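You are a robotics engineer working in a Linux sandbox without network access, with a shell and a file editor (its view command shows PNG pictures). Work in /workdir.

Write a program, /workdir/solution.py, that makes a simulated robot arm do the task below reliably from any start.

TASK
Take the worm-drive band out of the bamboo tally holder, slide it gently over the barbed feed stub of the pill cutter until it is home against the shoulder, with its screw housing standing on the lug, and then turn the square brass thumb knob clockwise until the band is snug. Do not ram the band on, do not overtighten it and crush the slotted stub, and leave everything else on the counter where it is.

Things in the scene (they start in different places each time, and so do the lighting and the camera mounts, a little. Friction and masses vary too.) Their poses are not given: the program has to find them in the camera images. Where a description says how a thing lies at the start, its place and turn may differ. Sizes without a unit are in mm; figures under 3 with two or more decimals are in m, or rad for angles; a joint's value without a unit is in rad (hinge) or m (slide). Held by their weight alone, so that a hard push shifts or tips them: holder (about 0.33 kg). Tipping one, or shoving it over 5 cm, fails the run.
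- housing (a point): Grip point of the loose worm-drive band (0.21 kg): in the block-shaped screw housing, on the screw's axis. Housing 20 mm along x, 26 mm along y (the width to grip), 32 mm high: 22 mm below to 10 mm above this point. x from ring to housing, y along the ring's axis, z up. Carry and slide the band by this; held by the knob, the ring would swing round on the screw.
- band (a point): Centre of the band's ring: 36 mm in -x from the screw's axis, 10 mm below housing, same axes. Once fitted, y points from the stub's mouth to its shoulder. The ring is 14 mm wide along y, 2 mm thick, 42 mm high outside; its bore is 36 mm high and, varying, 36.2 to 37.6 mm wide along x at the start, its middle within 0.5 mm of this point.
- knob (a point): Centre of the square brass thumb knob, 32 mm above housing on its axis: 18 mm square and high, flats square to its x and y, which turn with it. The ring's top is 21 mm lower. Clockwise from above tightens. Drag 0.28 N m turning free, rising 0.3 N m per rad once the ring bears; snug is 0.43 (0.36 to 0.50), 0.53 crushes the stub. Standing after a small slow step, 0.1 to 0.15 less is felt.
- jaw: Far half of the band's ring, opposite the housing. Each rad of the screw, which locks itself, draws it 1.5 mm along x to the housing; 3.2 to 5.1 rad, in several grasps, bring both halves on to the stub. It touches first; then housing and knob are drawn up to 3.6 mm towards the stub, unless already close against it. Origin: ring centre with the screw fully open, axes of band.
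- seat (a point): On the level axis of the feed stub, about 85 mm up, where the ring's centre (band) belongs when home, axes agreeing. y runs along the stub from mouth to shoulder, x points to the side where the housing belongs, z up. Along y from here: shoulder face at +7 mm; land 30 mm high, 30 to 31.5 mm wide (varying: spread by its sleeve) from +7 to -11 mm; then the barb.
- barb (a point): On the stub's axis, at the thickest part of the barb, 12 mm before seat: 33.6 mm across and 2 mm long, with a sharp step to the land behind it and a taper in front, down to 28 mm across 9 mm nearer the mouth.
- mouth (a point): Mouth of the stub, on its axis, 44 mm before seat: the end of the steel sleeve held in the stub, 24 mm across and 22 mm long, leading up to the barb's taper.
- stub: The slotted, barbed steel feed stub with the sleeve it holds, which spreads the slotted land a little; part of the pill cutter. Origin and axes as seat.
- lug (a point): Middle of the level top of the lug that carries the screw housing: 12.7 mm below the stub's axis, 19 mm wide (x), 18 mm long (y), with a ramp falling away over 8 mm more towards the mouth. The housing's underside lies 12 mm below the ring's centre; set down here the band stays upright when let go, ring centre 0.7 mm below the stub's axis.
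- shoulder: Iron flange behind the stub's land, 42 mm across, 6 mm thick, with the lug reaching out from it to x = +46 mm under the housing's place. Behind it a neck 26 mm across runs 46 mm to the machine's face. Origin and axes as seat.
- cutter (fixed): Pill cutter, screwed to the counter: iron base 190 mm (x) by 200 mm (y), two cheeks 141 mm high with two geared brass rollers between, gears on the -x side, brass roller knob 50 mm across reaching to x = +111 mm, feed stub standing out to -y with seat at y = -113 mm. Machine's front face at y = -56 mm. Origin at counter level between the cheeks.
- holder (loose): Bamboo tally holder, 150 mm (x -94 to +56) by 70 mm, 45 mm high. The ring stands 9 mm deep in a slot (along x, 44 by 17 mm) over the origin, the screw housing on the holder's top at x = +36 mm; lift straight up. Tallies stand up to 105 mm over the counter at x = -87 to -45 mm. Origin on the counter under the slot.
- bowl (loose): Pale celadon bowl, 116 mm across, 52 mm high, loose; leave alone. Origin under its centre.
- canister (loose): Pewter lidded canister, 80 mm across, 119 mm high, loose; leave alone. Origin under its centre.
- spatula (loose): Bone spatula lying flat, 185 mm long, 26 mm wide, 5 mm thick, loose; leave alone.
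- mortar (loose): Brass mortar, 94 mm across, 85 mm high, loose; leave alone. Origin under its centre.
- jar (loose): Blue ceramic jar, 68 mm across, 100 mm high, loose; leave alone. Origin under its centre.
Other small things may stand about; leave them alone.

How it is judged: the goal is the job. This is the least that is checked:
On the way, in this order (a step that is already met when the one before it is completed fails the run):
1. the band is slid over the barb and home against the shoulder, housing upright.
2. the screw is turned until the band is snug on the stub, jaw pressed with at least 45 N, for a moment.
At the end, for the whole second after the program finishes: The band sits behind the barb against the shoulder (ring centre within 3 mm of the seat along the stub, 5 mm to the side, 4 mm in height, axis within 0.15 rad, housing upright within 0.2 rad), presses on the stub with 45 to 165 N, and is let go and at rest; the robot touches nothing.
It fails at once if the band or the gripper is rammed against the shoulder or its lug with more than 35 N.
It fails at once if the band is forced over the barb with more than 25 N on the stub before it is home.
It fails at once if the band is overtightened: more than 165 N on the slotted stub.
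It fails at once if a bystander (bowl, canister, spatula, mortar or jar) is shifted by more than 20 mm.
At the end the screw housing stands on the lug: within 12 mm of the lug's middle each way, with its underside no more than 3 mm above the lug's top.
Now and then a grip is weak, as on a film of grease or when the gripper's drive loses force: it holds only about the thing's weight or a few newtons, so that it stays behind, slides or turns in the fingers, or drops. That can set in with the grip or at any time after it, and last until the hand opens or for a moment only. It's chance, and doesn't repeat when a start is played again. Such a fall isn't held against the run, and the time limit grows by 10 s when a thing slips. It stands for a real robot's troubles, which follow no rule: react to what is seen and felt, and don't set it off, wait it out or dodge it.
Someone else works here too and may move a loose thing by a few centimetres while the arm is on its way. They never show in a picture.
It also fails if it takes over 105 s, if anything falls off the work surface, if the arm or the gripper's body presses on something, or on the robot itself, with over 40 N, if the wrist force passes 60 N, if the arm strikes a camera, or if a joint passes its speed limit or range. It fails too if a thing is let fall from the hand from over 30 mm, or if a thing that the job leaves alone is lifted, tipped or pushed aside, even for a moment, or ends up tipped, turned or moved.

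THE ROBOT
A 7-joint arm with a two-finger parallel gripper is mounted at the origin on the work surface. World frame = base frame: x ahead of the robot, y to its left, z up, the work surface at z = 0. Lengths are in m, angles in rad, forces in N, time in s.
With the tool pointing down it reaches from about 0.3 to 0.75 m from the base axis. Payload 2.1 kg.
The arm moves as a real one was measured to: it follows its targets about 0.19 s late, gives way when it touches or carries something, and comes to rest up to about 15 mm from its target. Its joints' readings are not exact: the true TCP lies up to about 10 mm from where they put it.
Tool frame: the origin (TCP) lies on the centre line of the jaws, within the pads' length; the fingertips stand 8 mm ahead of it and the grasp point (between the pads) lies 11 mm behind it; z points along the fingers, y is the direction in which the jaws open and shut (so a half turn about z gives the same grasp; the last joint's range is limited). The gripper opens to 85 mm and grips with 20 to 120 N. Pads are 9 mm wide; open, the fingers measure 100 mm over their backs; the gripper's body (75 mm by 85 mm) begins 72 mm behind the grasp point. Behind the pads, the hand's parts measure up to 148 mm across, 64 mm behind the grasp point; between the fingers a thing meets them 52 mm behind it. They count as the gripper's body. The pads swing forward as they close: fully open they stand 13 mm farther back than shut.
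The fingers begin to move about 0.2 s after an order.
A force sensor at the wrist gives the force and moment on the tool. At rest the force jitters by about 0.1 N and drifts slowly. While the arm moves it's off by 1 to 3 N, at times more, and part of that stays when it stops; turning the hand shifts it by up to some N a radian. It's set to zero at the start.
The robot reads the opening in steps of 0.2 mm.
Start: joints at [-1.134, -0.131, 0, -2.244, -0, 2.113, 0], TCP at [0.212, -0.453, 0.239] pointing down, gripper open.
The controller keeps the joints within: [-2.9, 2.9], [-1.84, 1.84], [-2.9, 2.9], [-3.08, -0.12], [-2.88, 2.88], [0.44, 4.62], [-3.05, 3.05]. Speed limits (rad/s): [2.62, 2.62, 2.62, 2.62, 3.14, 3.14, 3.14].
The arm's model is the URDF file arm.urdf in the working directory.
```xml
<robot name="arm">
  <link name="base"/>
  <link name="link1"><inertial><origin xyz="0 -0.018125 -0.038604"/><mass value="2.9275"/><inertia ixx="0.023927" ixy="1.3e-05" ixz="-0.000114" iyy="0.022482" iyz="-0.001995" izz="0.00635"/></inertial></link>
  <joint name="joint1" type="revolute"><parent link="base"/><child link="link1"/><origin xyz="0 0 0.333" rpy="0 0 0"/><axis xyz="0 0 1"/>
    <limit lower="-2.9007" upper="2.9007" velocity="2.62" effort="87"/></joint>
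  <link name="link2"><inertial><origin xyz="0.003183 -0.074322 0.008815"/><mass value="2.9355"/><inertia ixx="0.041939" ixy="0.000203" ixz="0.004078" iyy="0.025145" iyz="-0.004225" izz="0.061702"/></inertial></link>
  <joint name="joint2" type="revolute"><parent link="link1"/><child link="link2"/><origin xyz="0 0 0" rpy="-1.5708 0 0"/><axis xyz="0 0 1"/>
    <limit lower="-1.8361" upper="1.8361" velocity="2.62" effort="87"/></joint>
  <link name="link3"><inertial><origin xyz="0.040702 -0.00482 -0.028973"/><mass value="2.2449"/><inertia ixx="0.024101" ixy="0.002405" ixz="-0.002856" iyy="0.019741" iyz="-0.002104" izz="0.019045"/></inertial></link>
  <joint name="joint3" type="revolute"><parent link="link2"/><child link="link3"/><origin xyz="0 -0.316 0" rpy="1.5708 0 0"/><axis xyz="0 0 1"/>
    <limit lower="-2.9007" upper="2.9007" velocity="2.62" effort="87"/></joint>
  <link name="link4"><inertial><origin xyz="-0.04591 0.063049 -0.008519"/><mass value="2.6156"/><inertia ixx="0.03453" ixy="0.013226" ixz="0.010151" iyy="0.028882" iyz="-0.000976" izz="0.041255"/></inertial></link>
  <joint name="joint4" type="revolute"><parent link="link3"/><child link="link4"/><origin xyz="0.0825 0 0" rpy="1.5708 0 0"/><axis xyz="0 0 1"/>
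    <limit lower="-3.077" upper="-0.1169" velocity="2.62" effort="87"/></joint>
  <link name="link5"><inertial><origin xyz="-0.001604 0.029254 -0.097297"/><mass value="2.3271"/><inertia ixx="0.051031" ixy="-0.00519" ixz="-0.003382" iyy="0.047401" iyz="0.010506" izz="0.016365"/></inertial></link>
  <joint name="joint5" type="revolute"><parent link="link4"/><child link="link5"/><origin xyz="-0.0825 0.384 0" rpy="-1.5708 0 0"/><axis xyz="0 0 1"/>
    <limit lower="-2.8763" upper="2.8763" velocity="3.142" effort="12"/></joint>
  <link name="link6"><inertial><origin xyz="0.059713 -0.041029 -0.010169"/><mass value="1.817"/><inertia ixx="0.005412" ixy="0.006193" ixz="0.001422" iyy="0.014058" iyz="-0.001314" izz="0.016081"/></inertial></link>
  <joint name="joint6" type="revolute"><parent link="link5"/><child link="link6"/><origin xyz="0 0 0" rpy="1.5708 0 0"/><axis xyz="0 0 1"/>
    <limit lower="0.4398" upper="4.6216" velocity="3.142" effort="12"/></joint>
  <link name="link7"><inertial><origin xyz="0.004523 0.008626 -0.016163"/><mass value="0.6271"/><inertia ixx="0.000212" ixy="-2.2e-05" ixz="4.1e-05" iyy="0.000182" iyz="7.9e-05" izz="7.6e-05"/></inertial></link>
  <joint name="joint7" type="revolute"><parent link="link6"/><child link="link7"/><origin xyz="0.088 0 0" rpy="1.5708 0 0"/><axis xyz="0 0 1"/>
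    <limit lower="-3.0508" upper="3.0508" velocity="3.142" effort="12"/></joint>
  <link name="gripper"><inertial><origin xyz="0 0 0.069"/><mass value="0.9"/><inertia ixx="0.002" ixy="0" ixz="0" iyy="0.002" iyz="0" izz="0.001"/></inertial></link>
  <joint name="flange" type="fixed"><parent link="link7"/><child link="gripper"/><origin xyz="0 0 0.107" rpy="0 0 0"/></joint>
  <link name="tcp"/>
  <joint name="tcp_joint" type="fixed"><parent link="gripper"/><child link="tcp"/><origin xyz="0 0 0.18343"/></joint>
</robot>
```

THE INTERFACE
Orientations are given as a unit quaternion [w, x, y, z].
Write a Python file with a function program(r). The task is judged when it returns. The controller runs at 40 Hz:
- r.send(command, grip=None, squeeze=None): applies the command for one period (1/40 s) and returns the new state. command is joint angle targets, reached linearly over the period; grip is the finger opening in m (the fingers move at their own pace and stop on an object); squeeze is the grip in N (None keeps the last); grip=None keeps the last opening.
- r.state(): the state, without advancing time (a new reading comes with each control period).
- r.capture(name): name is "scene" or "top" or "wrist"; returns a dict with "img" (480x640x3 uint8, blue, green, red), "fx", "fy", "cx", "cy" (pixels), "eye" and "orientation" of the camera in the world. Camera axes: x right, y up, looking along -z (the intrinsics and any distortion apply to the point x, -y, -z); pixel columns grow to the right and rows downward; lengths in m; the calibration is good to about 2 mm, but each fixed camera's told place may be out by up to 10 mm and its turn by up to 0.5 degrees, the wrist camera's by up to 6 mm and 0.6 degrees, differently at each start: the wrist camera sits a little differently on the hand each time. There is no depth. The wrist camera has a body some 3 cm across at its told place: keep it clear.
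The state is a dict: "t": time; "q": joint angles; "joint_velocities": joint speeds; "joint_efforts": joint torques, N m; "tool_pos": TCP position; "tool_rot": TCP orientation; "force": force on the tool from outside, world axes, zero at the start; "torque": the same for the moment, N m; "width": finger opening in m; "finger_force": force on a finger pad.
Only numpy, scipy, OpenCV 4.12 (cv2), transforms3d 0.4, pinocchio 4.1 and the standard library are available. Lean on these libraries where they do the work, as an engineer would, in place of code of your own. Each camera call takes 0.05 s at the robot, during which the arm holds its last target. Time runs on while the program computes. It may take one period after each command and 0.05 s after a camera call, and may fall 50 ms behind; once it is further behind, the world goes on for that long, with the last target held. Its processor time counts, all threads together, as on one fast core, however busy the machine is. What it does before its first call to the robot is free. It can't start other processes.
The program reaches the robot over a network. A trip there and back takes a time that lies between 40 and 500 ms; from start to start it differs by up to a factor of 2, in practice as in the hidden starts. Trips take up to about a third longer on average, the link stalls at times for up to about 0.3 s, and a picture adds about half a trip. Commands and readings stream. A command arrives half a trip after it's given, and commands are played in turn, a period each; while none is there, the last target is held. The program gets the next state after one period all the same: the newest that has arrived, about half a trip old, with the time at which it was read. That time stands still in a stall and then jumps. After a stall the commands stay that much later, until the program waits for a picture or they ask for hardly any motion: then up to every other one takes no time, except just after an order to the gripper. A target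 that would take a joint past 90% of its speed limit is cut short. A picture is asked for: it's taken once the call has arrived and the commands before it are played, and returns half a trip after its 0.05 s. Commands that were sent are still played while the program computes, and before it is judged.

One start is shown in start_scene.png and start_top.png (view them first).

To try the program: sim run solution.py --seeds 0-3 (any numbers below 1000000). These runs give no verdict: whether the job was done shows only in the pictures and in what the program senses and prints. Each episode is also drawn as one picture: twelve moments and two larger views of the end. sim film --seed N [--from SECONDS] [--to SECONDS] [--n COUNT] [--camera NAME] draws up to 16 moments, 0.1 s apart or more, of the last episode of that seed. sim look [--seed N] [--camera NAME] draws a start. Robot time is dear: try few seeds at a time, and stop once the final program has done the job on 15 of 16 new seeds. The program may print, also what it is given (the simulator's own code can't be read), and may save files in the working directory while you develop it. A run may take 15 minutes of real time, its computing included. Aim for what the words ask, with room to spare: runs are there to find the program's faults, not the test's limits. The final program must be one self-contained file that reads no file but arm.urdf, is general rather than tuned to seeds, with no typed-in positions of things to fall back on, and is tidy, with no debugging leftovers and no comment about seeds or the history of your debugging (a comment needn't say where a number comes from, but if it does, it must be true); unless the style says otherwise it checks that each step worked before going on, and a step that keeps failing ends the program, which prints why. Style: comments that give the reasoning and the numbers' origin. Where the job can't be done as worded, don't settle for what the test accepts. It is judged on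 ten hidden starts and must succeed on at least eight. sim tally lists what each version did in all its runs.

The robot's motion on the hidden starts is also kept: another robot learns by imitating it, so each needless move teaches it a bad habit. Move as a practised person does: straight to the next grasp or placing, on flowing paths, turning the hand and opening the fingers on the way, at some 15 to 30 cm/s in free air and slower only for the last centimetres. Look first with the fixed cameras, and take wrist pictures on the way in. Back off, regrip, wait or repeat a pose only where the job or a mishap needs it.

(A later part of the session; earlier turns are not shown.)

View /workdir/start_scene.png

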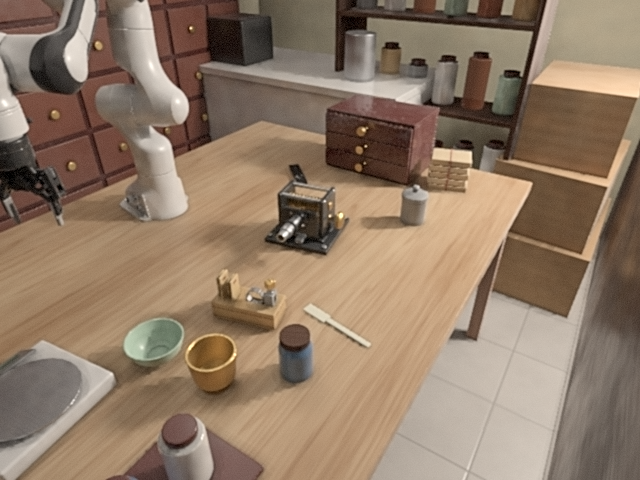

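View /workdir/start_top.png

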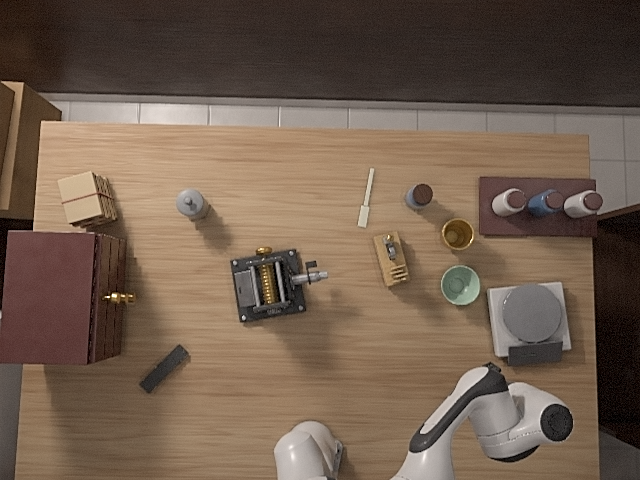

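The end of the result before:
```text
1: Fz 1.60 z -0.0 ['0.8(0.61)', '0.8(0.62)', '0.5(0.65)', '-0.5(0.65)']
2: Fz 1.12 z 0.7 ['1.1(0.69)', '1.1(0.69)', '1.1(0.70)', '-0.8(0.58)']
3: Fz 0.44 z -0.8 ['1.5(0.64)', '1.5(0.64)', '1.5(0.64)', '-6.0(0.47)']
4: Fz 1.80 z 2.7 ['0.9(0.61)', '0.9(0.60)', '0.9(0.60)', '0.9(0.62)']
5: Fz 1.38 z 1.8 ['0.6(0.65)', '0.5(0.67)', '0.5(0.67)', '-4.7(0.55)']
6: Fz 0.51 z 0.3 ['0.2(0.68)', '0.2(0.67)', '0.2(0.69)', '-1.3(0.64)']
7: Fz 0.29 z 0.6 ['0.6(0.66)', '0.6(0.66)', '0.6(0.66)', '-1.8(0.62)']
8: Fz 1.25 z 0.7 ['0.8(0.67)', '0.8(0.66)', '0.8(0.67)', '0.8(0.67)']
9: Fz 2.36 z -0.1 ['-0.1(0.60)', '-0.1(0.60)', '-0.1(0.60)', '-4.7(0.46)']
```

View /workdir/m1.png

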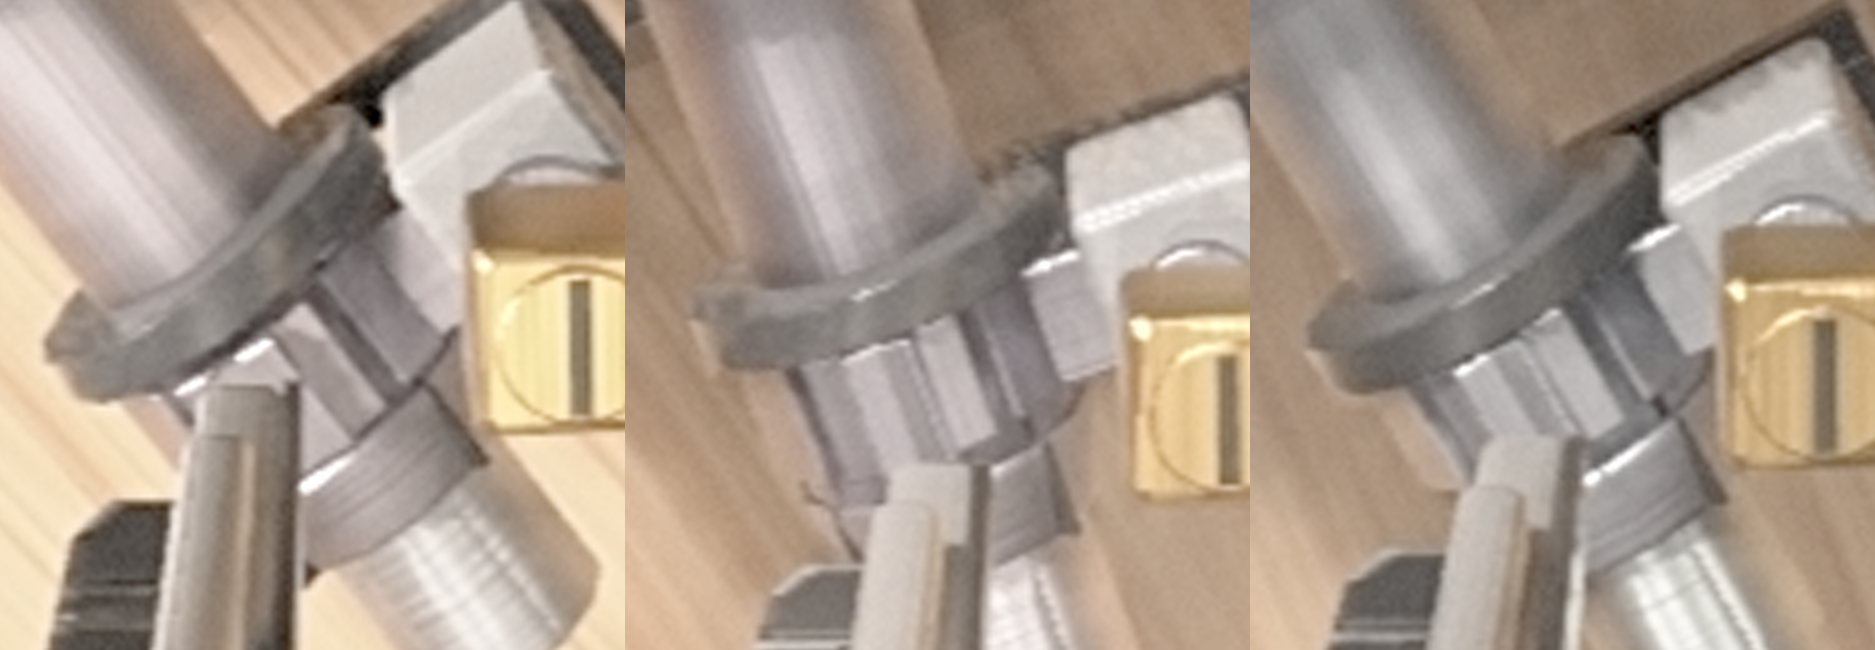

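```bash
cd /workdir; cat > weak.py <<'E'
import pickle,glob,sys,numpy as np
for f in sys.argv[1:] or sorted(glob.glob('d/run*')):
    L=pickle.load(open(f,'rb')); g=None; seg=[]; out=[]
    for c,s,gr in L['steps']:
        if gr is not None:
            if g==0 and seg:
                F=np.array(seg); k=np.argmax(F[:,0]>90); out.append('F %.0f..%.0f w %.1f..%.1f'%(F[k:,0].min(),F[k:,0].max(),F[k:,1].min(),F[k:,1].max()))
            g=gr; seg=[]
        seg.append((s['finger_force'],s['width']*1e3))
    print(f,out)
E
python3 weak.py
```

View /workdir/pics/film_14_7.png

```text
d/run_222022121.pkl ['F 91..102 w 20.2..21.6', 'F 0..0 w 0.0..46.0', 'F 0..0 w 0.0..46.0']
d/run_222142847.pkl ['F 101..102 w 21.9..21.9', 'F 101..102 w 13.6..13.6']
d/run_222387248.pkl ['F 101..102 w 22.1..22.1', 'F 100..101 w 13.8..13.8']
d/run_222387649.pkl ['F 101..103 w 22.1..22.1', 'F 100..101 w 13.8..13.8']
d/run_222397826.pkl ['F 101..102 w 22.1..22.1', 'F 95..100 w 14.0..14.0']
d/run_222602673.pkl ['F 101..101 w 22.1..22.1', 'F 100..101 w 14.0..14.0']
d/run_222606283.pkl ['F 101..102 w 22.1..22.1', 'F 96..101 w 14.0..14.0']
d/run_222611749.pkl ['F 5..106 w 21.4..25.8', 'F 100..101 w 13.8..13.8']
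d/run_222613667.pkl ['F 100..100 w 22.3..22.3', 'F 100..101 w 14.0..14.0']
d/run_222638117.pkl ['F 101..102 w 21.9..21.9', 'F 100..101 w 13.8..13.8']
d/run_222642812.pkl ['F 100..101 w 22.3..22.3', 'F 95..101 w 14.0..14.0']
```

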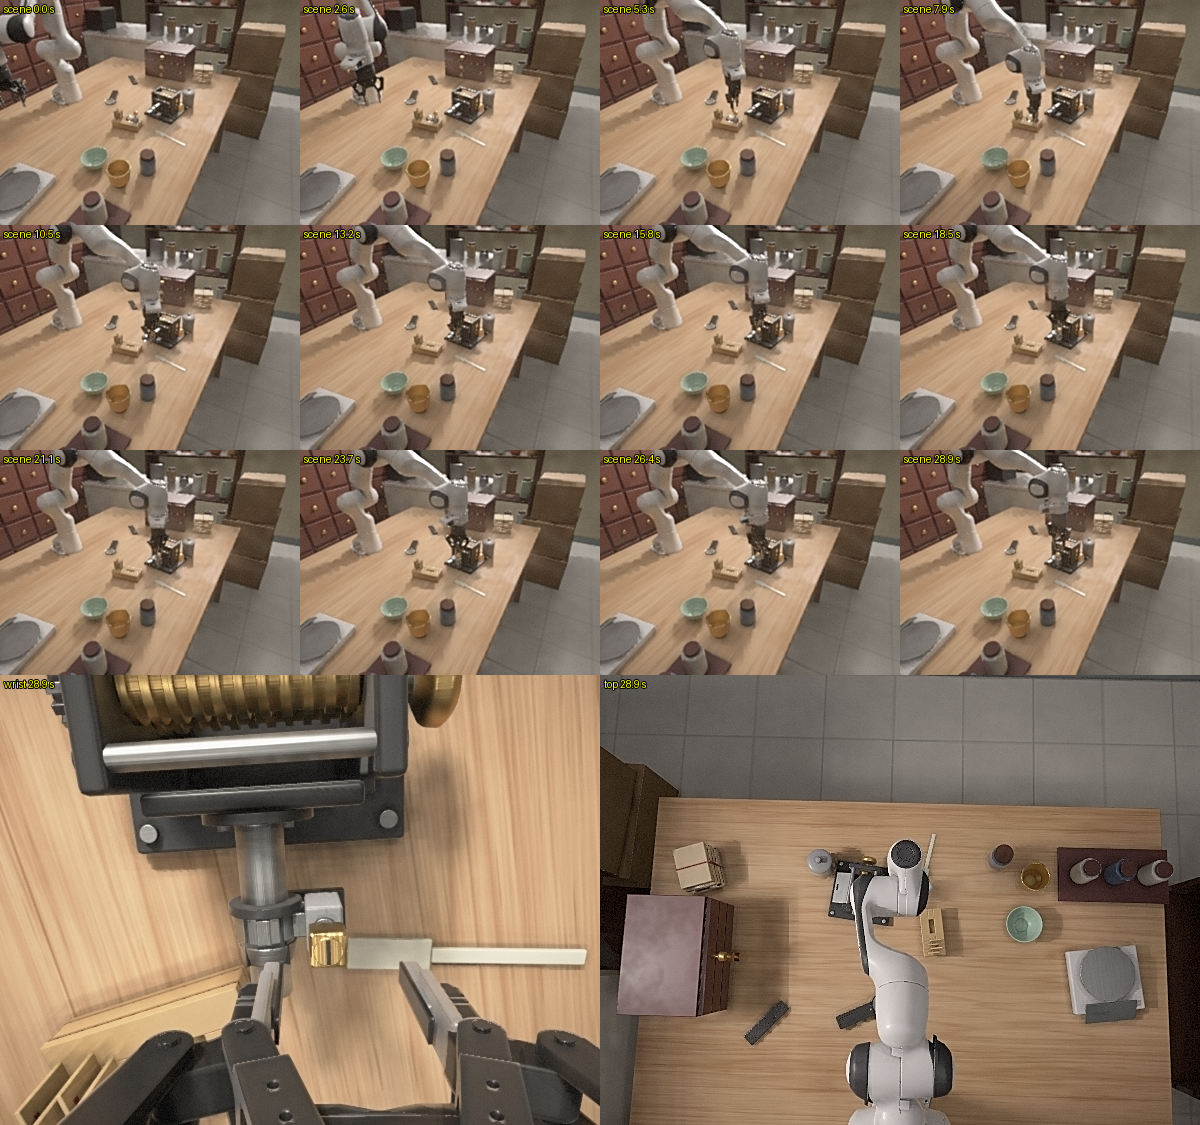

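```bash
cd /workdir; python3 - <<'E'
import pickle,numpy as np
L=pickle.load(open('d/run_222611749.pkl','rb'))
for i,(c,s,g) in enumerate(L['steps']):
    if 6.4<s['t']<19 and (s['finger_force']<99 or s['finger_force']>103 or abs(s['width']-.0218)>.0002) and s['t']<18: print(round(s['t'],2),round(s['finger_force'],1),round(s['width']*1e3,1),s['force'].round(1),(s['tool_pos']*1e3).round())
E
```

```text
6.41 0.0 46.0 [ 1.5 -0.7  0.2] [ 496. -215.   64.]
6.43 0.0 46.0 [ 1.3 -0.9  0.2] [ 496. -215.   64.]
6.45 0.0 46.0 [ 1.4 -0.7  0.2] [ 496. -215.   64.]
6.47 0.0 46.0 [ 1.2 -0.7  0.2] [ 496. -215.   64.]
6.52 0.0 46.0 [ 1.4 -0.6  0.2] [ 496. -215.   64.]
6.54 0.0 46.0 [ 1.5 -0.7  0.3] [ 496. -215.   64.]
6.56 0.0 44.6 [ 1.4 -0.6  0.2] [ 496. -215.   64.]
6.58 0.0 41.2 [ 1.2 -0.7  0.1] [ 496. -215.   64.]
6.61 0.0 37.5 [ 1.3 -0.7  0.3] [ 496. -215.   64.]
6.63 0.0 33.8 [ 1.3 -0.8  0.2] [ 496. -215.   64.]
6.67 0.0 28.9 [ 1.4 -0.4  0.2] [ 496. -215.   64.]
6.69 18.1 25.3 [-0.6  2.1 14.9] [ 496. -215.   64.]
6.72 82.2 22.5 [ 2.1 -0.1  0.1] [ 496. -215.   64.]
6.97 32.0 24.6 [ 1.9 -0.3 -1.1] [ 497. -215.   65.]
6.99 17.4 25.3 [ 2.  -0.2  0.5] [ 497. -215.   64.]
7.01 8.1 25.7 [ 1.6 -0.2  0.3] [ 497. -215.   64.]
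7.03 7.9 25.7 [ 1.  -0.3 -0.5] [ 497. -215.   64.]
7.06 5.3 25.8 [ 1.6 -0.3  0.2] [ 497. -215.   64.]
7.08 5.3 25.8 [ 1.6 -0.4 -0.3] [ 497. -215.   64.]
7.11 5.2 25.8 [ 1.2 -0.4 -0.8] [ 497. -215.   64.]
7.13 5.2 25.8 [ 1.3 -0.2 -0.8] [ 497. -215.   64.]
7.17 5.2 25.8 [ 1.5 -0.1 -1. ] [ 497. -215.   65.]
7.19 5.1 25.8 [ 1.6 -0.6 -1.2] [ 497. -215.   66.]
7.2 5.0 25.8 [ 1.5 -0.6 -1.2] [ 497. -215.   66.]
7.22 40.2 23.9 [ 1.6 -0.7 -2.7] [ 497. -215.   67.]
7.26 105.1 21.4 [ 1.3 -0.4 -2.7] [ 497. -215.   69.]
7.29 105.1 21.4 [ 1.8 -0.5 -2.8] [ 496. -215.   71.]
7.32 105.1 21.4 [ 1.7 -0.5 -2.5] [ 496. -215.   73.]
7.33 105.1 21.4 [ 1.7 -0.2 -2.9] [ 496. -215.   74.]
7.36 105.1 21.4 [ 1.6 -0.7 -3. ] [ 496. -215.   77.]
7.38 105.1 21.4 [ 1.1 -0.9 -3.2] [ 496. -215.   79.]
7.41 105.1 21.4 [ 1.5 -0.6 -3.5] [ 497. -215.   82.]
7.42 105.1 21.4 [ 1.5 -0.3 -3.1] [ 497. -215.   85.]
7.45 105.1 21.4 [ 1.2 -0.6 -3.2] [ 497. -215.   88.]
7.47 105.1 21.4 [ 1.3 -0.4 -2.5] [ 497. -215.   92.]
7.5 105.1 21.4 [ 1.  -1.2 -2.6] [ 497. -215.   96.]
7.53 105.1 21.4 [ 1.7 -1.3 -2.6] [ 498. -214.  100.]
7.55 105.1 21.4 [ 1.6 -1.3 -2.3] [ 498. -214.  105.]
7.58 105.1 21.4 [ 0.9 -1.8 -2.7] [ 498. -213.  112.]
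7.61 105.1 21.4 [ 1.4 -1.8 -1.8] [ 499. -211.  117.]
7.63 105.1 21.4 [ 1.  -1.5 -2.1] [ 499. -210.  122.]
7.66 105.1 21.4 [ 1.6 -1.6 -1.5] [ 500. -207.  127.]
7.68 105.2 21.4 [ 1.9 -2.7 -0.9] [ 500. -204.  132.]
7.72 105.2 21.4 [ 1.  -2.8 -0.6] [ 501. -198.  139.]
7.74 105.2 21.4 [ 1.4 -3.  -0.4] [ 502. -193.  143.]
7.77 105.2 21.4 [ 1.6 -3.3  0.2] [ 503. -187.  147.]
7.79 105.2 21.4 [ 2.6 -2.5 -0.2] [ 504. -181.  150.]
7.81 105.2 21.4 [ 2.4 -2.2 -1. ] [ 504. -176.  152.]
7.83 105.2 21.4 [ 2.1 -1.5 -1.3] [ 505. -169.  154.]
7.87 105.2 21.4 [ 2.7 -0.8 -0.1] [ 506. -159.  156.]
7.89 105.2 21.4 [ 2.5 -0.5 -1.1] [ 507. -151.  157.]
7.92 105.2 21.4 [ 2.2  0.6 -1.4] [ 508. -143.  158.]
7.94 105.2 21.4 [ 1.3  0.8 -1.8] [ 508. -134.  158.]
7.97 105.3 21.4 [ 1.5  0.2 -1.9] [ 509. -126.  158.]
7.97 105.3 21.4 [ 1.   0.1 -2.6] [ 509. -123.  158.]
8.0 105.3 21.4 [ 0.9  0.9 -1.8] [ 510. -115.  158.]
8.03 105.3 21.4 [ 1.7  0.1 -1.1] [ 511. -104.  158.]
8.06 105.3 21.4 [ 1.9 -0.8 -1.9] [511. -96. 158.]
8.07 105.3 21.4 [ 1.2 -1.2 -2.9] [511. -91. 157.]
8.09 105.3 21.4 [ 1.  -1.6 -3.1] [512. -85. 157.]
8.12 105.3 21.4 [ 1.4 -0.9 -2.5] [513. -74. 156.]
8.15 105.3 21.4 [ 1.5 -2.  -1.9] [513. -66. 156.]
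8.18 105.3 21.4 [ 1.2 -1.7 -2.3] [514. -59. 155.]
8.2 105.3 21.4 [ 1.7 -1.5 -2.7] [515. -51. 155.]
8.22 105.3 21.4 [ 1.9 -0.6 -2. ] [516. -43. 155.]
8.25 105.3 21.4 [ 1.6 -0.1 -1.4] [516. -36. 154.]
8.28 105.3 21.4 [ 2.2  0.2 -1.1] [517. -25. 154.]
8.32 105.3 21.4 [ 2.   0.6 -1.9] [518. -16. 153.]
8.34 105.3 21.4 [ 0.9  0.4 -1.8] [519.  -8. 152.]
8.36 105.3 21.4 [ 0.8  0.8 -2.1] [519.  -4. 152.]
8.38 105.3 21.4 [-0.2 -0.1 -2.5] [520.   3. 151.]
8.42 105.3 21.4 [-0.5 -0.1 -2.5] [521.  12. 150.]
8.44 105.3 21.4 [ 0.2  0.1 -2.3] [522.  19. 149.]
8.46 105.3 21.4 [ 0.2  0.6 -2. ] [522.  23. 148.]
8.48 105.3 21.4 [ 0.3  0.5 -1.9] [523.  29. 148.]
8.51 105.3 21.4 [-0.4  0.2 -2.8] [524.  35. 147.]
8.53 105.3 21.4 [-0.2 -0.3 -2.7] [524.  41. 146.]
8.56 105.3 21.4 [ 0.2  0.  -2.7] [525.  47. 145.]
8.58 105.3 21.4 [ 0.6 -0.6 -2.7] [526.  52. 144.]
8.61 105.3 21.4 [ 1.1 -0.5 -2.7] [526.  57. 144.]
8.63 105.3 21.4 [ 0.9 -0.3 -3. ] [527.  62. 143.]
8.66 105.3 21.4 [ 1.9 -0.1 -2.1] [527.  66. 142.]
8.68 105.3 21.4 [ 1.6  0.2 -2.6] [528.  71. 141.]
8.71 105.3 21.4 [ 1.4  0.6 -2.3] [528.  75. 141.]
8.74 105.3 21.4 [ 1.3  0.3 -2.7] [529.  80. 140.]
8.77 105.3 21.4 [ 1.8  0.6 -2.5] [529.  83. 139.]
8.79 105.3 21.4 [ 1.4  0.4 -2.2] [530.  86. 139.]
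8.82 105.3 21.4 [ 1.3  0.4 -2.5] [530.  89. 138.]
8.83 105.3 21.4 [ 1.3  0.8 -2.6] [530.  91. 138.]
8.86 105.3 21.4 [ 1.1  0.2 -2.3] [530.  93. 138.]
8.88 105.3 21.4 [ 1.3  0.1 -2.2] [530.  94. 138.]
8.9 105.3 21.4 [ 1.5  0.7 -2.3] [531.  96. 137.]
8.93 105.3 21.4 [ 1.6  0.4 -2.3] [531.  99. 137.]
8.96 105.3 21.4 [ 1.8  0.2 -2.2] [531. 100. 137.]
9.5 105.3 21.4 [ 1.2 -0.6 -2.1] [531. 104. 136.]
9.53 105.3 21.4 [ 1.2 -0.6 -1.9] [531. 104. 136.]
9.56 105.3 21.4 [ 1.1 -0.6 -2. ] [531. 104. 136.]
9.58 105.3 21.4 [ 1.2 -0.6 -2. ] [531. 104. 136.]
9.6 105.3 21.4 [ 1.1 -0.6 -2.1] [531. 104. 136.]
9.62 105.3 21.4 [ 1.2 -0.6 -1.9] [531. 104. 136.]
9.66 105.3 21.4 [ 1.3 -0.6 -2. ] [531. 104. 136.]
9.68 105.3 21.4 [ 1.2 -0.5 -2. ] [531. 104. 136.]
9.7 105.3 21.4 [ 1.1 -0.6 -2. ] [531. 104. 136.]
9.72 105.3 21.4 [ 1.1 -0.6 -2.1] [531. 104. 136.]
9.74 105.3 21.4 [ 1.1 -0.7 -1.8] [531. 104. 136.]
9.77 105.3 21.4 [ 0.9 -0.6 -1.6] [531. 104. 136.]
9.8 105.3 21.4 [ 1.1 -0.9 -1.5] [532. 104. 135.]
9.82 105.3 21.4 [ 1.1 -0.9 -1.6] [532. 104. 135.]
9.84 105.3 21.4 [ 1.  -0.7 -1.3] [532. 104. 135.]
9.87 105.3 21.4 [ 0.8 -0.9 -1.2] [532. 104. 134.]
9.9 105.3 21.4 [ 0.2 -0.8 -1.2] [532. 104. 132.]
9.93 105.3 21.4 [ 1.1 -0.7 -1.3] [533. 104. 131.]
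9.96 105.3 21.4 [ 0.7 -1.1 -1.4] [533. 104. 129.]
9.98 105.3 21.4 [ 0.9 -1.2 -1.2] [534. 104. 127.]
10.01 105.3 21.4 [ 0.8 -0.7 -1.3] [535. 104. 124.]
10.03 105.3 21.4 [ 0.5 -0.8 -2. ] [535. 104. 122.]
10.06 105.3 21.4 [ 0.7 -0.7 -2. ] [536. 104. 120.]
10.08 105.3 21.4 [ 0.5 -0.4 -2.2] [537. 104. 117.]
10.11 105.3 21.4 [ 0.7 -0.7 -2.5] [537. 104. 114.]
10.12 105.3 21.4 [ 1.2 -0.2 -1.9] [538. 104. 113.]
10.15 105.3 21.4 [ 0.8 -0.7 -2.3] [539. 104. 110.]
10.18 105.3 21.4 [ 1.1 -0.4 -2.2] [540. 104. 106.]
10.21 105.3 21.4 [ 1.8 -0.1 -2.3] [540. 104. 104.]
10.23 105.3 21.4 [ 1.4  0.5 -2.7] [541. 104. 102.]
10.26 105.3 21.4 [ 1.4 -0.2 -2.7] [541. 104.  99.]
10.28 105.3 21.4 [ 1.3 -0.7 -2.9] [542. 105.  97.]
10.3 105.3 21.4 [ 1.3 -0.6 -3.1] [542. 105.  96.]
10.71 105.3 21.4 [ 1.1 -0.5 -2.1] [545. 108.  92.]
10.75 105.3 21.4 [ 1.1 -0.4 -2.3] [545. 108.  92.]
10.77 105.3 21.4 [ 1.1 -0.5 -2.2] [545. 108.  92.]
10.77 105.3 21.4 [ 1.1 -0.5 -2.2] [545. 108.  92.]
10.79 105.3 21.4 [ 1.  -0.5 -2.3] [545. 108.  92.]
10.86 105.3 21.4 [ 1.2 -0.5 -2.2] [545. 108.  92.]
10.88 105.3 21.4 [ 1.  -0.5 -2.3] [545. 108.  92.]
10.9 105.3 21.4 [ 1.  -0.5 -2.2] [545. 108.  92.]
10.9 105.3 21.4 [ 1.  -0.5 -2.2] [545. 108.  92.]
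10.92 105.3 21.4 [ 1.2 -0.4 -2.2] [545. 108.  92.]
10.94 105.3 21.4 [ 1.1 -0.5 -2.2] [545. 108.  92.]
10.99 105.3 21.4 [ 1.1 -0.4 -2.1] [545. 108.  92.]
11.03 105.3 21.4 [ 1.1 -0.6 -2. ] [545. 108.  92.]
11.05 105.3 21.4 [ 1.  -0.5 -2. ] [545. 108.  92.]
11.07 105.3 21.4 [ 1.1 -0.5 -2. ] [545. 108.  92.]
11.09 105.3 21.4 [ 1.2 -0.7 -2. ] [545. 108.  92.]
11.12 105.3 21.4 [ 0.9 -0.7 -2. ] [545. 109.  92.]
11.14 105.3 21.4 [ 1.3 -0.7 -2.1] [545. 109.  92.]
11.17 105.3 21.4 [ 1.1 -0.8 -2. ] [545. 109.  92.]
11.21 105.3 21.4 [ 0.9 -0.8 -2.2] [545. 110.  92.]
11.23 105.3 21.4 [ 1.  -0.7 -2.1] [545. 111.  92.]
11.26 105.3 21.4 [ 1.  -0.6 -2.1] [545. 111.  92.]
11.28 105.3 21.4 [ 0.9 -0.7 -1.9] [545. 112.  92.]
11.28 105.3 21.4 [ 0.9 -0.7 -1.9] [545. 112.  92.]
11.3 105.3 21.4 [ 0.9 -0.7 -2.2] [545. 112.  92.]
11.35 105.3 21.4 [ 0.8 -0.8 -2.5] [545. 114.  92.]
11.38 105.3 21.4 [ 0.6 -0.2 -2.2] [545. 115.  92.]
11.41 105.3 21.4 [ 1.1 -0.3 -2.4] [546. 115.  92.]
11.42 105.3 21.4 [ 1.  -0.5 -2.4] [546. 116.  92.]
11.44 105.3 21.4 [ 1.1 -0.3 -2.2] [546. 117.  92.]
11.46 105.3 21.4 [ 1.3 -0.5 -2.2] [546. 117.  92.]
11.48 105.3 21.4 [ 1.6 -0.3 -2.7] [546. 118.  92.]
11.51 105.3 21.4 [ 1.5 -0.3 -2.5] [546. 119.  92.]
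11.55 105.3 21.4 [ 1.2 -0.4 -2.3] [546. 120.  92.]
11.57 105.3 21.4 [ 1.1 -0.6 -2.7] [547. 120.  92.]
11.6 105.3 21.4 [ 1.1 -0.6 -2.5] [547. 121.  92.]
11.62 105.3 21.4 [ 0.9 -0.5 -2.4] [547. 122.  92.]
11.64 105.3 21.4 [ 1.5 -0.7 -2.6] [547. 122.  92.]
11.68 105.3 21.4 [ 1.3 -0.6 -2.3] [547. 124.  92.]
11.7 105.3 21.4 [ 1.2 -0.5 -2.6] [547. 124.  92.]
11.72 105.3 21.4 [ 1.3 -0.4 -2.2] [547. 125.  92.]
11.75 105.3 21.4 [ 1.3 -0.4 -2.3] [548. 126.  92.]
11.78 105.3 21.4 [ 1.3 -0.6 -2.5] [548. 126.  92.]
11.79 105.3 21.4 [ 1.4 -0.7 -2.1] [548. 127.  92.]
11.82 105.3 21.4 [ 1.3 -0.8 -2.3] [548. 127.  92.]
11.83 105.3 21.4 [ 0.9 -0.8 -2.2] [548. 128.  92.]
11.85 105.3 21.4 [ 1.1 -0.9 -1.9] [548. 128.  92.]
11.89 105.3 21.4 [ 0.8 -0.8 -1.8] [548. 130.  92.]
11.92 105.3 21.4 [ 1.  -0.7 -1.9] [549. 130.  92.]
11.95 105.3 21.4 [ 1.1 -0.7 -1.8] [549. 131.  92.]
11.98 105.3 21.4 [ 1.3 -0.6 -2. ] [549. 132.  92.]
12.01 105.3 21.4 [ 1.2 -0.9 -2. ] [549. 133.  92.]
12.03 105.3 21.4 [ 1.2 -0.8 -2.2] [549. 134.  92.]
12.05 105.3 21.4 [ 1.1 -0.9 -2.1] [549. 134.  92.]
12.07 105.3 21.4 [ 1.2 -0.6 -2.1] [550. 135.  92.]
12.1 105.3 21.4 [ 1.2 -0.8 -2.1] [550. 136.  92.]
12.12 105.3 21.4 [ 1.1 -0.4 -2.4] [550. 136.  92.]
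12.15 105.3 21.4 [ 1.  -0.7 -2.1] [550. 137.  92.]
12.16 105.3 21.4 [ 1.1 -0.4 -2. ] [550. 137.  92.]
12.18 105.3 21.4 [ 1.2 -0.4 -2. ] [550. 138.  92.]
12.22 105.3 21.4 [ 1.1 -0.6 -2.5] [550. 139.  92.]
12.26 105.3 21.4 [ 1.3 -0.1 -2.2] [551. 140.  92.]
12.28 105.3 21.4 [ 1.1 -0.6 -2.2] [551. 141.  92.]
12.3 105.4 21.4 [ 0.7 -1.3 -1.5] [551. 141.  92.]
12.32 105.7 21.4 [ 0.5 -2.4  1.5] [551. 142.  92.]
12.36 105.6 21.4 [ 1.1 -1.5 -0.8] [551. 143.  92.]
12.38 105.5 21.4 [ 1.1 -1.5 -0.8] [552. 143.  93.]
12.41 105.5 21.4 [ 1.1 -1.2 -1.3] [552. 144.  93.]
12.43 105.6 21.4 [ 0.7 -1.7 -1. ] [552. 144.  93.]
12.43 105.6 21.4 [ 0.7 -1.7 -1. ] [552. 144.  93.]
12.46 105.6 21.4 [ 0.9 -2.  -0.3] [552. 145.  93.]
12.51 105.3 21.4 [ 1.2 -3.8 -1.5] [553. 146.  94.]
12.53 105.5 21.4 [ 1.3 -6.  -1.2] [553. 146.  94.]
12.55 105.5 21.4 [ 0.9 -4.3 -0.5] [552. 146.  94.]
12.57 105.5 21.4 [ 0.5 -3.8 -0.1] [552. 146.  94.]
12.6 105.5 21.4 [ 0.4 -4.1 -0.3] [552. 146.  94.]
12.62 105.5 21.4 [ 0.4 -4.5 -0.2] [552. 146.  94.]
12.62 105.5 21.4 [ 0.4 -4.5 -0.2] [552. 146.  94.]
12.64 105.5 21.4 [ 0.3 -4.9 -0.1] [553. 146.  94.]
12.7 105.6 21.4 [ 0.1 -5.6  0.3] [553. 146.  94.]
12.73 105.6 21.4 [ 0.1 -6.   0.2] [553. 146.  94.]
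12.76 105.6 21.4 [ 0.  -6.3  0.4] [553. 146.  94.]
12.78 105.6 21.4 [ 0.1 -6.6  0.3] [553. 146.  94.]
12.8 105.6 21.4 [ 0.  -7.1  0.4] [553. 146.  94.]
12.81 105.6 21.4 [ 0.  -7.2  0.6] [553. 146.  94.]
12.83 105.6 21.4 [ 0.1 -7.4  0.4] [553. 146.  94.]
12.87 105.6 21.4 [-0.1 -7.8  0.6] [553. 146.  94.]
12.89 105.6 21.4 [-0.2 -8.   0.7] [553. 146.  94.]
12.93 105.7 21.4 [-0.5 -8.7  1. ] [553. 147.  94.]
12.96 105.7 21.4 [-0.6 -9.   0.9] [553. 147.  94.]
12.98 105.7 21.4 [-0.4 -9.2  1.3] [553. 147.  94.]
13.01 105.7 21.4 [-0.5 -9.4  1.3] [553. 147.  94.]
13.03 105.7 21.4 [-0.6 -9.4  1.2] [553. 147.  94.]
13.04 105.7 21.4 [-0.5 -9.6  1.2] [553. 147.  94.]
13.07 105.7 21.4 [-0.7 -9.7  1.2] [553. 147.  94.]
13.08 105.7 21.4 [-0.7 -9.6  1.2] [553. 147.  94.]
13.09 105.7 21.4 [-0.8 -9.8  1.2] [553. 147.  94.]
13.12 105.7 21.4 [ -0.7 -10.    1.3] [553. 147.  94.]
13.18 105.7 21.4 [ -0.6 -10.2   1.4] [553. 147.  94.]
13.21 105.7 21.4 [ -0.6 -10.1   1.4] [553. 147.  94.]
13.23 105.7 21.4 [ -0.7 -10.1   1.4] [553. 147.  94.]
13.26 105.7 21.4 [-0.7 -9.8  1.2] [553. 147.  94.]
13.28 105.7 21.4 [-0.7 -9.7  1.1] [553. 147.  94.]
13.3 105.7 21.4 [-0.7 -9.7  1.3] [553. 147.  94.]
13.32 105.7 21.4 [-0.7 -9.7  1.5] [553. 147.  94.]
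13.33 105.7 21.4 [-0.8 -9.8  1.2] [553. 147.  94.]
13.36 105.7 21.4 [-0.7 -9.8  1.2] [553. 147.  94.]
13.4 105.6 21.4 [ 0.3 -1.8 -0.7] [553. 146.  94.]
13.43 105.6 21.4 [ 1.2 -0.3 -1.3] [553. 146.  94.]
13.45 105.5 21.4 [ 1.2 -0.4 -1.6] [553. 145.  94.]
13.47 105.5 21.4 [ 1.4 -0.1 -1.9] [553. 145.  94.]
13.51 105.5 21.4 [ 1.1 -0.2 -2.1] [553. 144.  94.]
13.53 105.5 21.4 [ 1.2 -0.2 -2.3] [553. 144.  94.]
13.56 105.5 21.4 [ 1.3 -0.1 -2.3] [553. 143.  94.]
13.58 105.5 21.4 [ 1.1  0.1 -2.2] [553. 142.  93.]
13.61 105.5 21.4 [ 1.2 -0.  -2.5] [552. 141.  93.]
13.63 105.5 21.4 [ 1.   0.1 -2.3] [552. 140.  93.]
13.65 105.5 21.4 [ 0.9 -0.3 -2.4] [552. 140.  93.]
13.68 105.5 21.4 [ 0.7 -0.1 -2.1] [552. 139.  93.]
14.1 105.5 21.4 [ 1.2 -0.3 -2.2] [551. 134.  92.]
14.14 105.5 21.4 [ 1.4 -0.5 -2.1] [551. 134.  92.]
14.18 105.5 21.4 [ 1.4 -0.3 -2.2] [551. 134.  92.]
14.2 105.5 21.4 [ 1.1 -0.6 -2.1] [551. 134.  92.]
14.22 105.5 21.4 [ 1.2 -0.5 -2.2] [551. 134.  92.]
14.24 105.5 21.4 [ 1.3 -0.6 -2.2] [551. 134.  92.]
14.27 105.5 21.4 [ 1.3 -0.1 -2.2] [551. 134.  92.]
14.29 105.5 21.4 [ 1.2 -0.5 -2.3] [551. 134.  92.]
14.32 105.5 21.4 [ 1.4 -0.4 -2.3] [551. 134.  92.]
14.33 105.5 21.4 [ 1.3 -0.5 -2.4] [551. 134.  92.]
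14.36 105.4 21.4 [ 1.4 -0.4 -2.2] [551. 134.  93.]
14.38 105.4 21.4 [ 1.4 -0.3 -2.1] [551. 134.  93.]
14.41 105.4 21.4 [ 1.6 -0.7 -2.2] [551. 134.  93.]
14.43 105.3 21.4 [ 1.5 -0.8 -2. ] [551. 134.  93.]
14.44 105.3 21.4 [ 1.5 -1.  -2. ] [551. 135.  93.]
14.47 105.3 21.4 [ 1.1 -1.2 -1.8] [551. 135.  93.]
14.52 105.3 21.4 [ 1.  -1.1 -1.8] [551. 136.  93.]
14.53 105.3 21.4 [ 1.1 -1.1 -1.6] [551. 136.  93.]
14.56 105.3 21.4 [ 1.2 -1.1 -1.8] [551. 137.  93.]
14.59 105.3 21.4 [ 1.  -0.9 -2.1] [551. 138.  93.]
14.62 105.3 21.4 [ 1.2 -0.5 -1.7] [551. 139.  93.]
14.64 105.3 21.4 [ 1.2 -0.4 -2.1] [551. 139.  93.]
14.67 105.3 21.4 [ 1.2 -0.3 -2.2] [551. 140.  93.]
14.69 105.3 21.4 [ 0.9 -0.5 -2.4] [551. 141.  93.]
14.71 105.3 21.4 [ 0.9 -0.4 -2.4] [551. 141.  93.]
14.73 105.3 21.4 [ 1.1 -0.5 -2.5] [551. 142.  93.]
14.77 105.3 21.4 [ 1.1 -1.  -2.4] [551. 143.  93.]
14.79 105.3 21.4 [ 0.9 -0.9 -2.3] [551. 144.  94.]
14.82 105.3 21.4 [ 1.  -0.9 -2.3] [551. 145.  94.]
14.84 105.4 21.4 [ 1.  -1.1 -1.2] [551. 146.  94.]
14.87 105.3 21.4 [ 0.9 -4.3 -1.9] [552. 146.  94.]
14.89 105.5 21.4 [-0.7 -5.9 -0.4] [552. 147.  94.]
14.92 105.5 21.4 [ 0.  -3.6 -0.7] [552. 146.  94.]
14.95 105.5 21.4 [-0.3 -3.9 -0.8] [552. 146.  94.]
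14.97 105.5 21.4 [-0.2 -4.2 -0.7] [552. 146.  94.]
14.99 105.5 21.4 [-0.  -4.1 -1. ] [552. 146.  94.]
15.02 105.5 21.4 [ 0.4 -4.6 -1.5] [552. 146.  94.]
15.03 105.5 21.4 [ 0.7 -4.6 -1.6] [552. 146.  94.]
15.06 105.5 21.4 [ 0.7 -5.1 -1.7] [552. 146.  94.]
15.09 105.5 21.4 [ 0.5 -5.8 -1.4] [552. 146.  94.]
15.12 105.5 21.4 [ 0.4 -5.7 -1.1] [552. 146.  94.]
15.15 105.5 21.4 [ 0.3 -6.3 -1. ] [552. 146.  94.]
15.18 105.5 21.4 [ 0.2 -6.5 -0.9] [552. 147.  94.]
15.19 105.5 21.4 [ 0.2 -6.8 -0.9] [552. 147.  94.]
15.22 105.5 21.4 [-0.  -7.  -0.7] [552. 147.  94.]
15.24 105.5 21.4 [-0.  -7.5 -0.6] [552. 147.  94.]
15.28 105.6 21.4 [-0.1 -8.  -0.2] [552. 147.  94.]
15.3 105.6 21.4 [-0.  -7.9 -0.4] [552. 147.  94.]
15.32 105.6 21.4 [-0.2 -8.4 -0.3] [552. 147.  94.]
15.35 105.6 21.4 [-0.3 -9.  -0. ] [552. 147.  94.]
15.37 105.6 21.4 [-0.2 -9.1  0.2] [552. 147.  94.]
15.39 105.6 21.4 [-0.3 -9.3  0.4] [552. 147.  94.]
15.43 105.6 21.4 [-0.7 -9.5  0.6] [552. 147.  94.]
15.45 105.7 21.4 [-0.8 -9.8  0.9] [552. 147.  94.]
15.47 105.7 21.4 [ -0.8 -10.1   0.9] [552. 147.  94.]
15.5 105.7 21.4 [ -1.  -10.4   0.9] [552. 147.  94.]
15.52 105.7 21.4 [ -1.  -10.7   0.9] [552. 147.  94.]
15.54 105.7 21.4 [ -0.9 -10.7   1.1] [552. 147.  94.]
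15.57 105.7 21.4 [ -1.  -10.5   1. ] [552. 147.  94.]
15.6 105.7 21.4 [ -1.  -10.4   1.1] [552. 147.  94.]
15.62 105.7 21.4 [ -1.  -10.4   0.8] [552. 147.  94.]
15.65 105.7 21.4 [ -0.7 -10.2   0.6] [552. 147.  94.]
15.68 105.7 21.4 [-0.8 -9.9  0.7] [552. 147.  94.]
15.7 105.7 21.4 [ -0.9 -10.    0.6] [552. 147.  94.]
15.72 105.7 21.4 [ -0.8 -10.3   0.7] [552. 147.  94.]
15.75 105.7 21.4 [-0.9 -9.9  0.9] [552. 147.  94.]
15.78 105.6 21.4 [-0.8 -3.8  0.2] [552. 146.  94.]
15.78 105.6 21.4 [-0.8 -3.8  0.2] [552. 146.  94.]
15.8 105.5 21.4 [ 0.9 -1.3 -0.7] [552. 146.  94.]
15.84 105.5 21.4 [ 0.7 -0.5 -1.7] [553. 146.  94.]
15.87 105.5 21.4 [ 1.4 -0.5 -1.7] [553. 145.  94.]
15.87 105.5 21.4 [ 1.4 -0.5 -1.7] [553. 145.  94.]
15.88 105.5 21.4 [ 1.3 -0.6 -1.8] [553. 145.  94.]
15.91 105.5 21.4 [ 1.2 -0.2 -2.2] [552. 144.  94.]
15.96 105.5 21.4 [ 1.3 -0.2 -2.4] [552. 143.  94.]
15.97 105.5 21.4 [ 1.1 -0.2 -2.3] [552. 142.  93.]
15.98 105.5 21.4 [ 1.  -0.5 -2.5] [552. 142.  93.]
15.98 105.5 21.4 [ 1.  -0.5 -2.5] [552. 142.  93.]
15.98 105.5 21.4 [ 1.  -0.5 -2.5] [552. 142.  93.]
16.56 105.4 21.4 [ 1.  -0.7 -2.2] [550. 134.  93.]
16.58 105.4 21.4 [ 1.1 -0.7 -2.3] [551. 134.  93.]
16.61 105.4 21.4 [ 1.  -0.5 -2.2] [551. 134.  93.]
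16.62 105.4 21.4 [ 1.1 -0.7 -2.2] [550. 134.  93.]
16.65 105.4 21.4 [ 1.1 -0.6 -2.3] [551. 134.  93.]
16.68 105.4 21.4 [ 1.1 -0.4 -2.1] [551. 134.  93.]
16.7 105.4 21.4 [ 1.  -0.5 -2.2] [551. 134.  93.]
16.73 105.4 21.4 [ 1.1 -0.7 -2.3] [551. 134.  93.]
16.75 105.4 21.4 [ 1.  -0.7 -2.1] [551. 134.  93.]
16.77 105.4 21.4 [ 1.3 -0.5 -2.3] [551. 134.  93.]
16.79 105.4 21.4 [ 1.1 -0.4 -2.3] [551. 134.  93.]
16.82 105.4 21.4 [ 1.1 -0.5 -2.1] [551. 134.  93.]
16.86 105.3 21.4 [ 1.3 -0.5 -2.2] [551. 134.  93.]
16.88 105.3 21.4 [ 0.9 -0.6 -2.2] [551. 135.  93.]
16.9 105.3 21.4 [ 0.9 -0.9 -2. ] [551. 135.  93.]
16.93 105.3 21.4 [ 1.1 -1.  -2.1] [551. 135.  93.]
16.96 105.3 21.4 [ 0.9 -0.9 -1.7] [551. 136.  94.]
16.98 105.3 21.4 [ 0.9 -1.1 -1.8] [551. 136.  94.]
17.0 105.3 21.4 [ 1.3 -0.7 -1.9] [551. 137.  94.]
17.02 105.3 21.4 [ 1.8 -0.5 -2. ] [551. 138.  94.]
17.05 105.3 21.4 [ 1.6 -0.3 -2. ] [551. 139.  94.]
17.07 105.3 21.4 [ 1.4 -0.4 -1.9] [551. 139.  94.]
17.1 105.3 21.4 [ 1.1 -0.6 -2.3] [551. 140.  94.]
17.12 105.3 21.4 [ 0.7 -0.7 -2.2] [551. 141.  94.]
17.15 105.3 21.4 [ 0.9 -0.6 -2.3] [551. 142.  94.]
17.18 105.3 21.4 [ 0.8 -0.6 -2.3] [551. 143.  94.]
17.2 105.3 21.4 [ 1.1 -0.6 -1.9] [551. 144.  94.]
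17.22 105.3 21.4 [ 1.1 -0.6 -1.9] [551. 144.  94.]
17.23 105.3 21.4 [ 1.3 -0.7 -2. ] [552. 145.  95.]
17.26 105.3 21.4 [ 1.2 -0.7 -2.1] [552. 146.  95.]
17.28 105.3 21.4 [ 1.  -0.4 -1.9] [552. 146.  95.]
17.32 105.3 21.4 [ 1.4 -0.2 -1.7] [552. 147.  95.]
17.36 105.3 21.4 [ 1.2 -0.4 -1.9] [553. 148.  95.]
17.38 105.3 21.4 [ 1.2 -0.6 -1.8] [553. 149.  95.]
17.4 105.3 21.4 [ 1.4 -0.8 -2. ] [553. 149.  95.]
17.42 105.3 21.4 [ 1.3 -0.9 -2.1] [553. 150.  95.]
17.44 105.3 21.4 [ 1.3 -0.6 -2.2] [553. 151.  95.]
17.48 105.3 21.4 [ 1.5 -0.7 -2.2] [554. 152.  95.]
17.49 105.3 21.4 [ 1.5 -0.5 -2.3] [554. 152.  95.]
17.52 105.3 21.4 [ 1.1 -0.3 -2.1] [554. 152.  95.]
17.54 105.3 21.4 [ 1.  -0.4 -2.1] [554. 153.  95.]
17.57 105.4 21.4 [ 0.8 -0.6 -1. ] [554. 154.  95.]
17.61 105.3 21.4 [ 1.4 -0.7 -1.8] [554. 155.  95.]
17.63 105.3 21.4 [ 1.2 -1.  -2.1] [554. 156.  95.]
17.65 105.3 21.4 [ 1.4 -0.9 -2. ] [554. 156.  95.]
17.68 105.3 21.4 [ 1.6 -0.8 -1.5] [555. 157.  95.]
17.68 105.4 21.4 [ 1.4 -0.7 -1.4] [555. 157.  95.]
17.71 105.4 21.4 [ 1.3 -0.6 -1.5] [555. 158.  95.]
17.74 105.3 21.4 [ 1.6 -0.7 -1.7] [555. 159.  95.]
17.77 105.4 21.4 [ 1.6 -0.8 -1.4] [555. 160.  95.]
17.79 105.4 21.4 [ 1.3 -0.6 -1. ] [555. 160.  95.]
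17.82 105.4 21.4 [ 1.1 -1.  -0.9] [556. 161.  95.]
17.85 105.4 21.4 [ 1.  -0.8 -1. ] [556. 162.  95.]
17.88 105.4 21.4 [ 0.8 -0.8 -1.1] [556. 163.  95.]
17.9 105.4 21.4 [ 0.9 -0.4 -1.2] [556. 163.  95.]
17.91 105.4 21.4 [ 1.  -0.3 -1. ] [556. 164.  95.]
17.93 105.4 21.4 [ 1.1 -0.5 -0.6] [557. 164.  95.]
17.98 105.4 21.4 [ 1.3 -0.7 -0.7] [557. 166.  95.]
```

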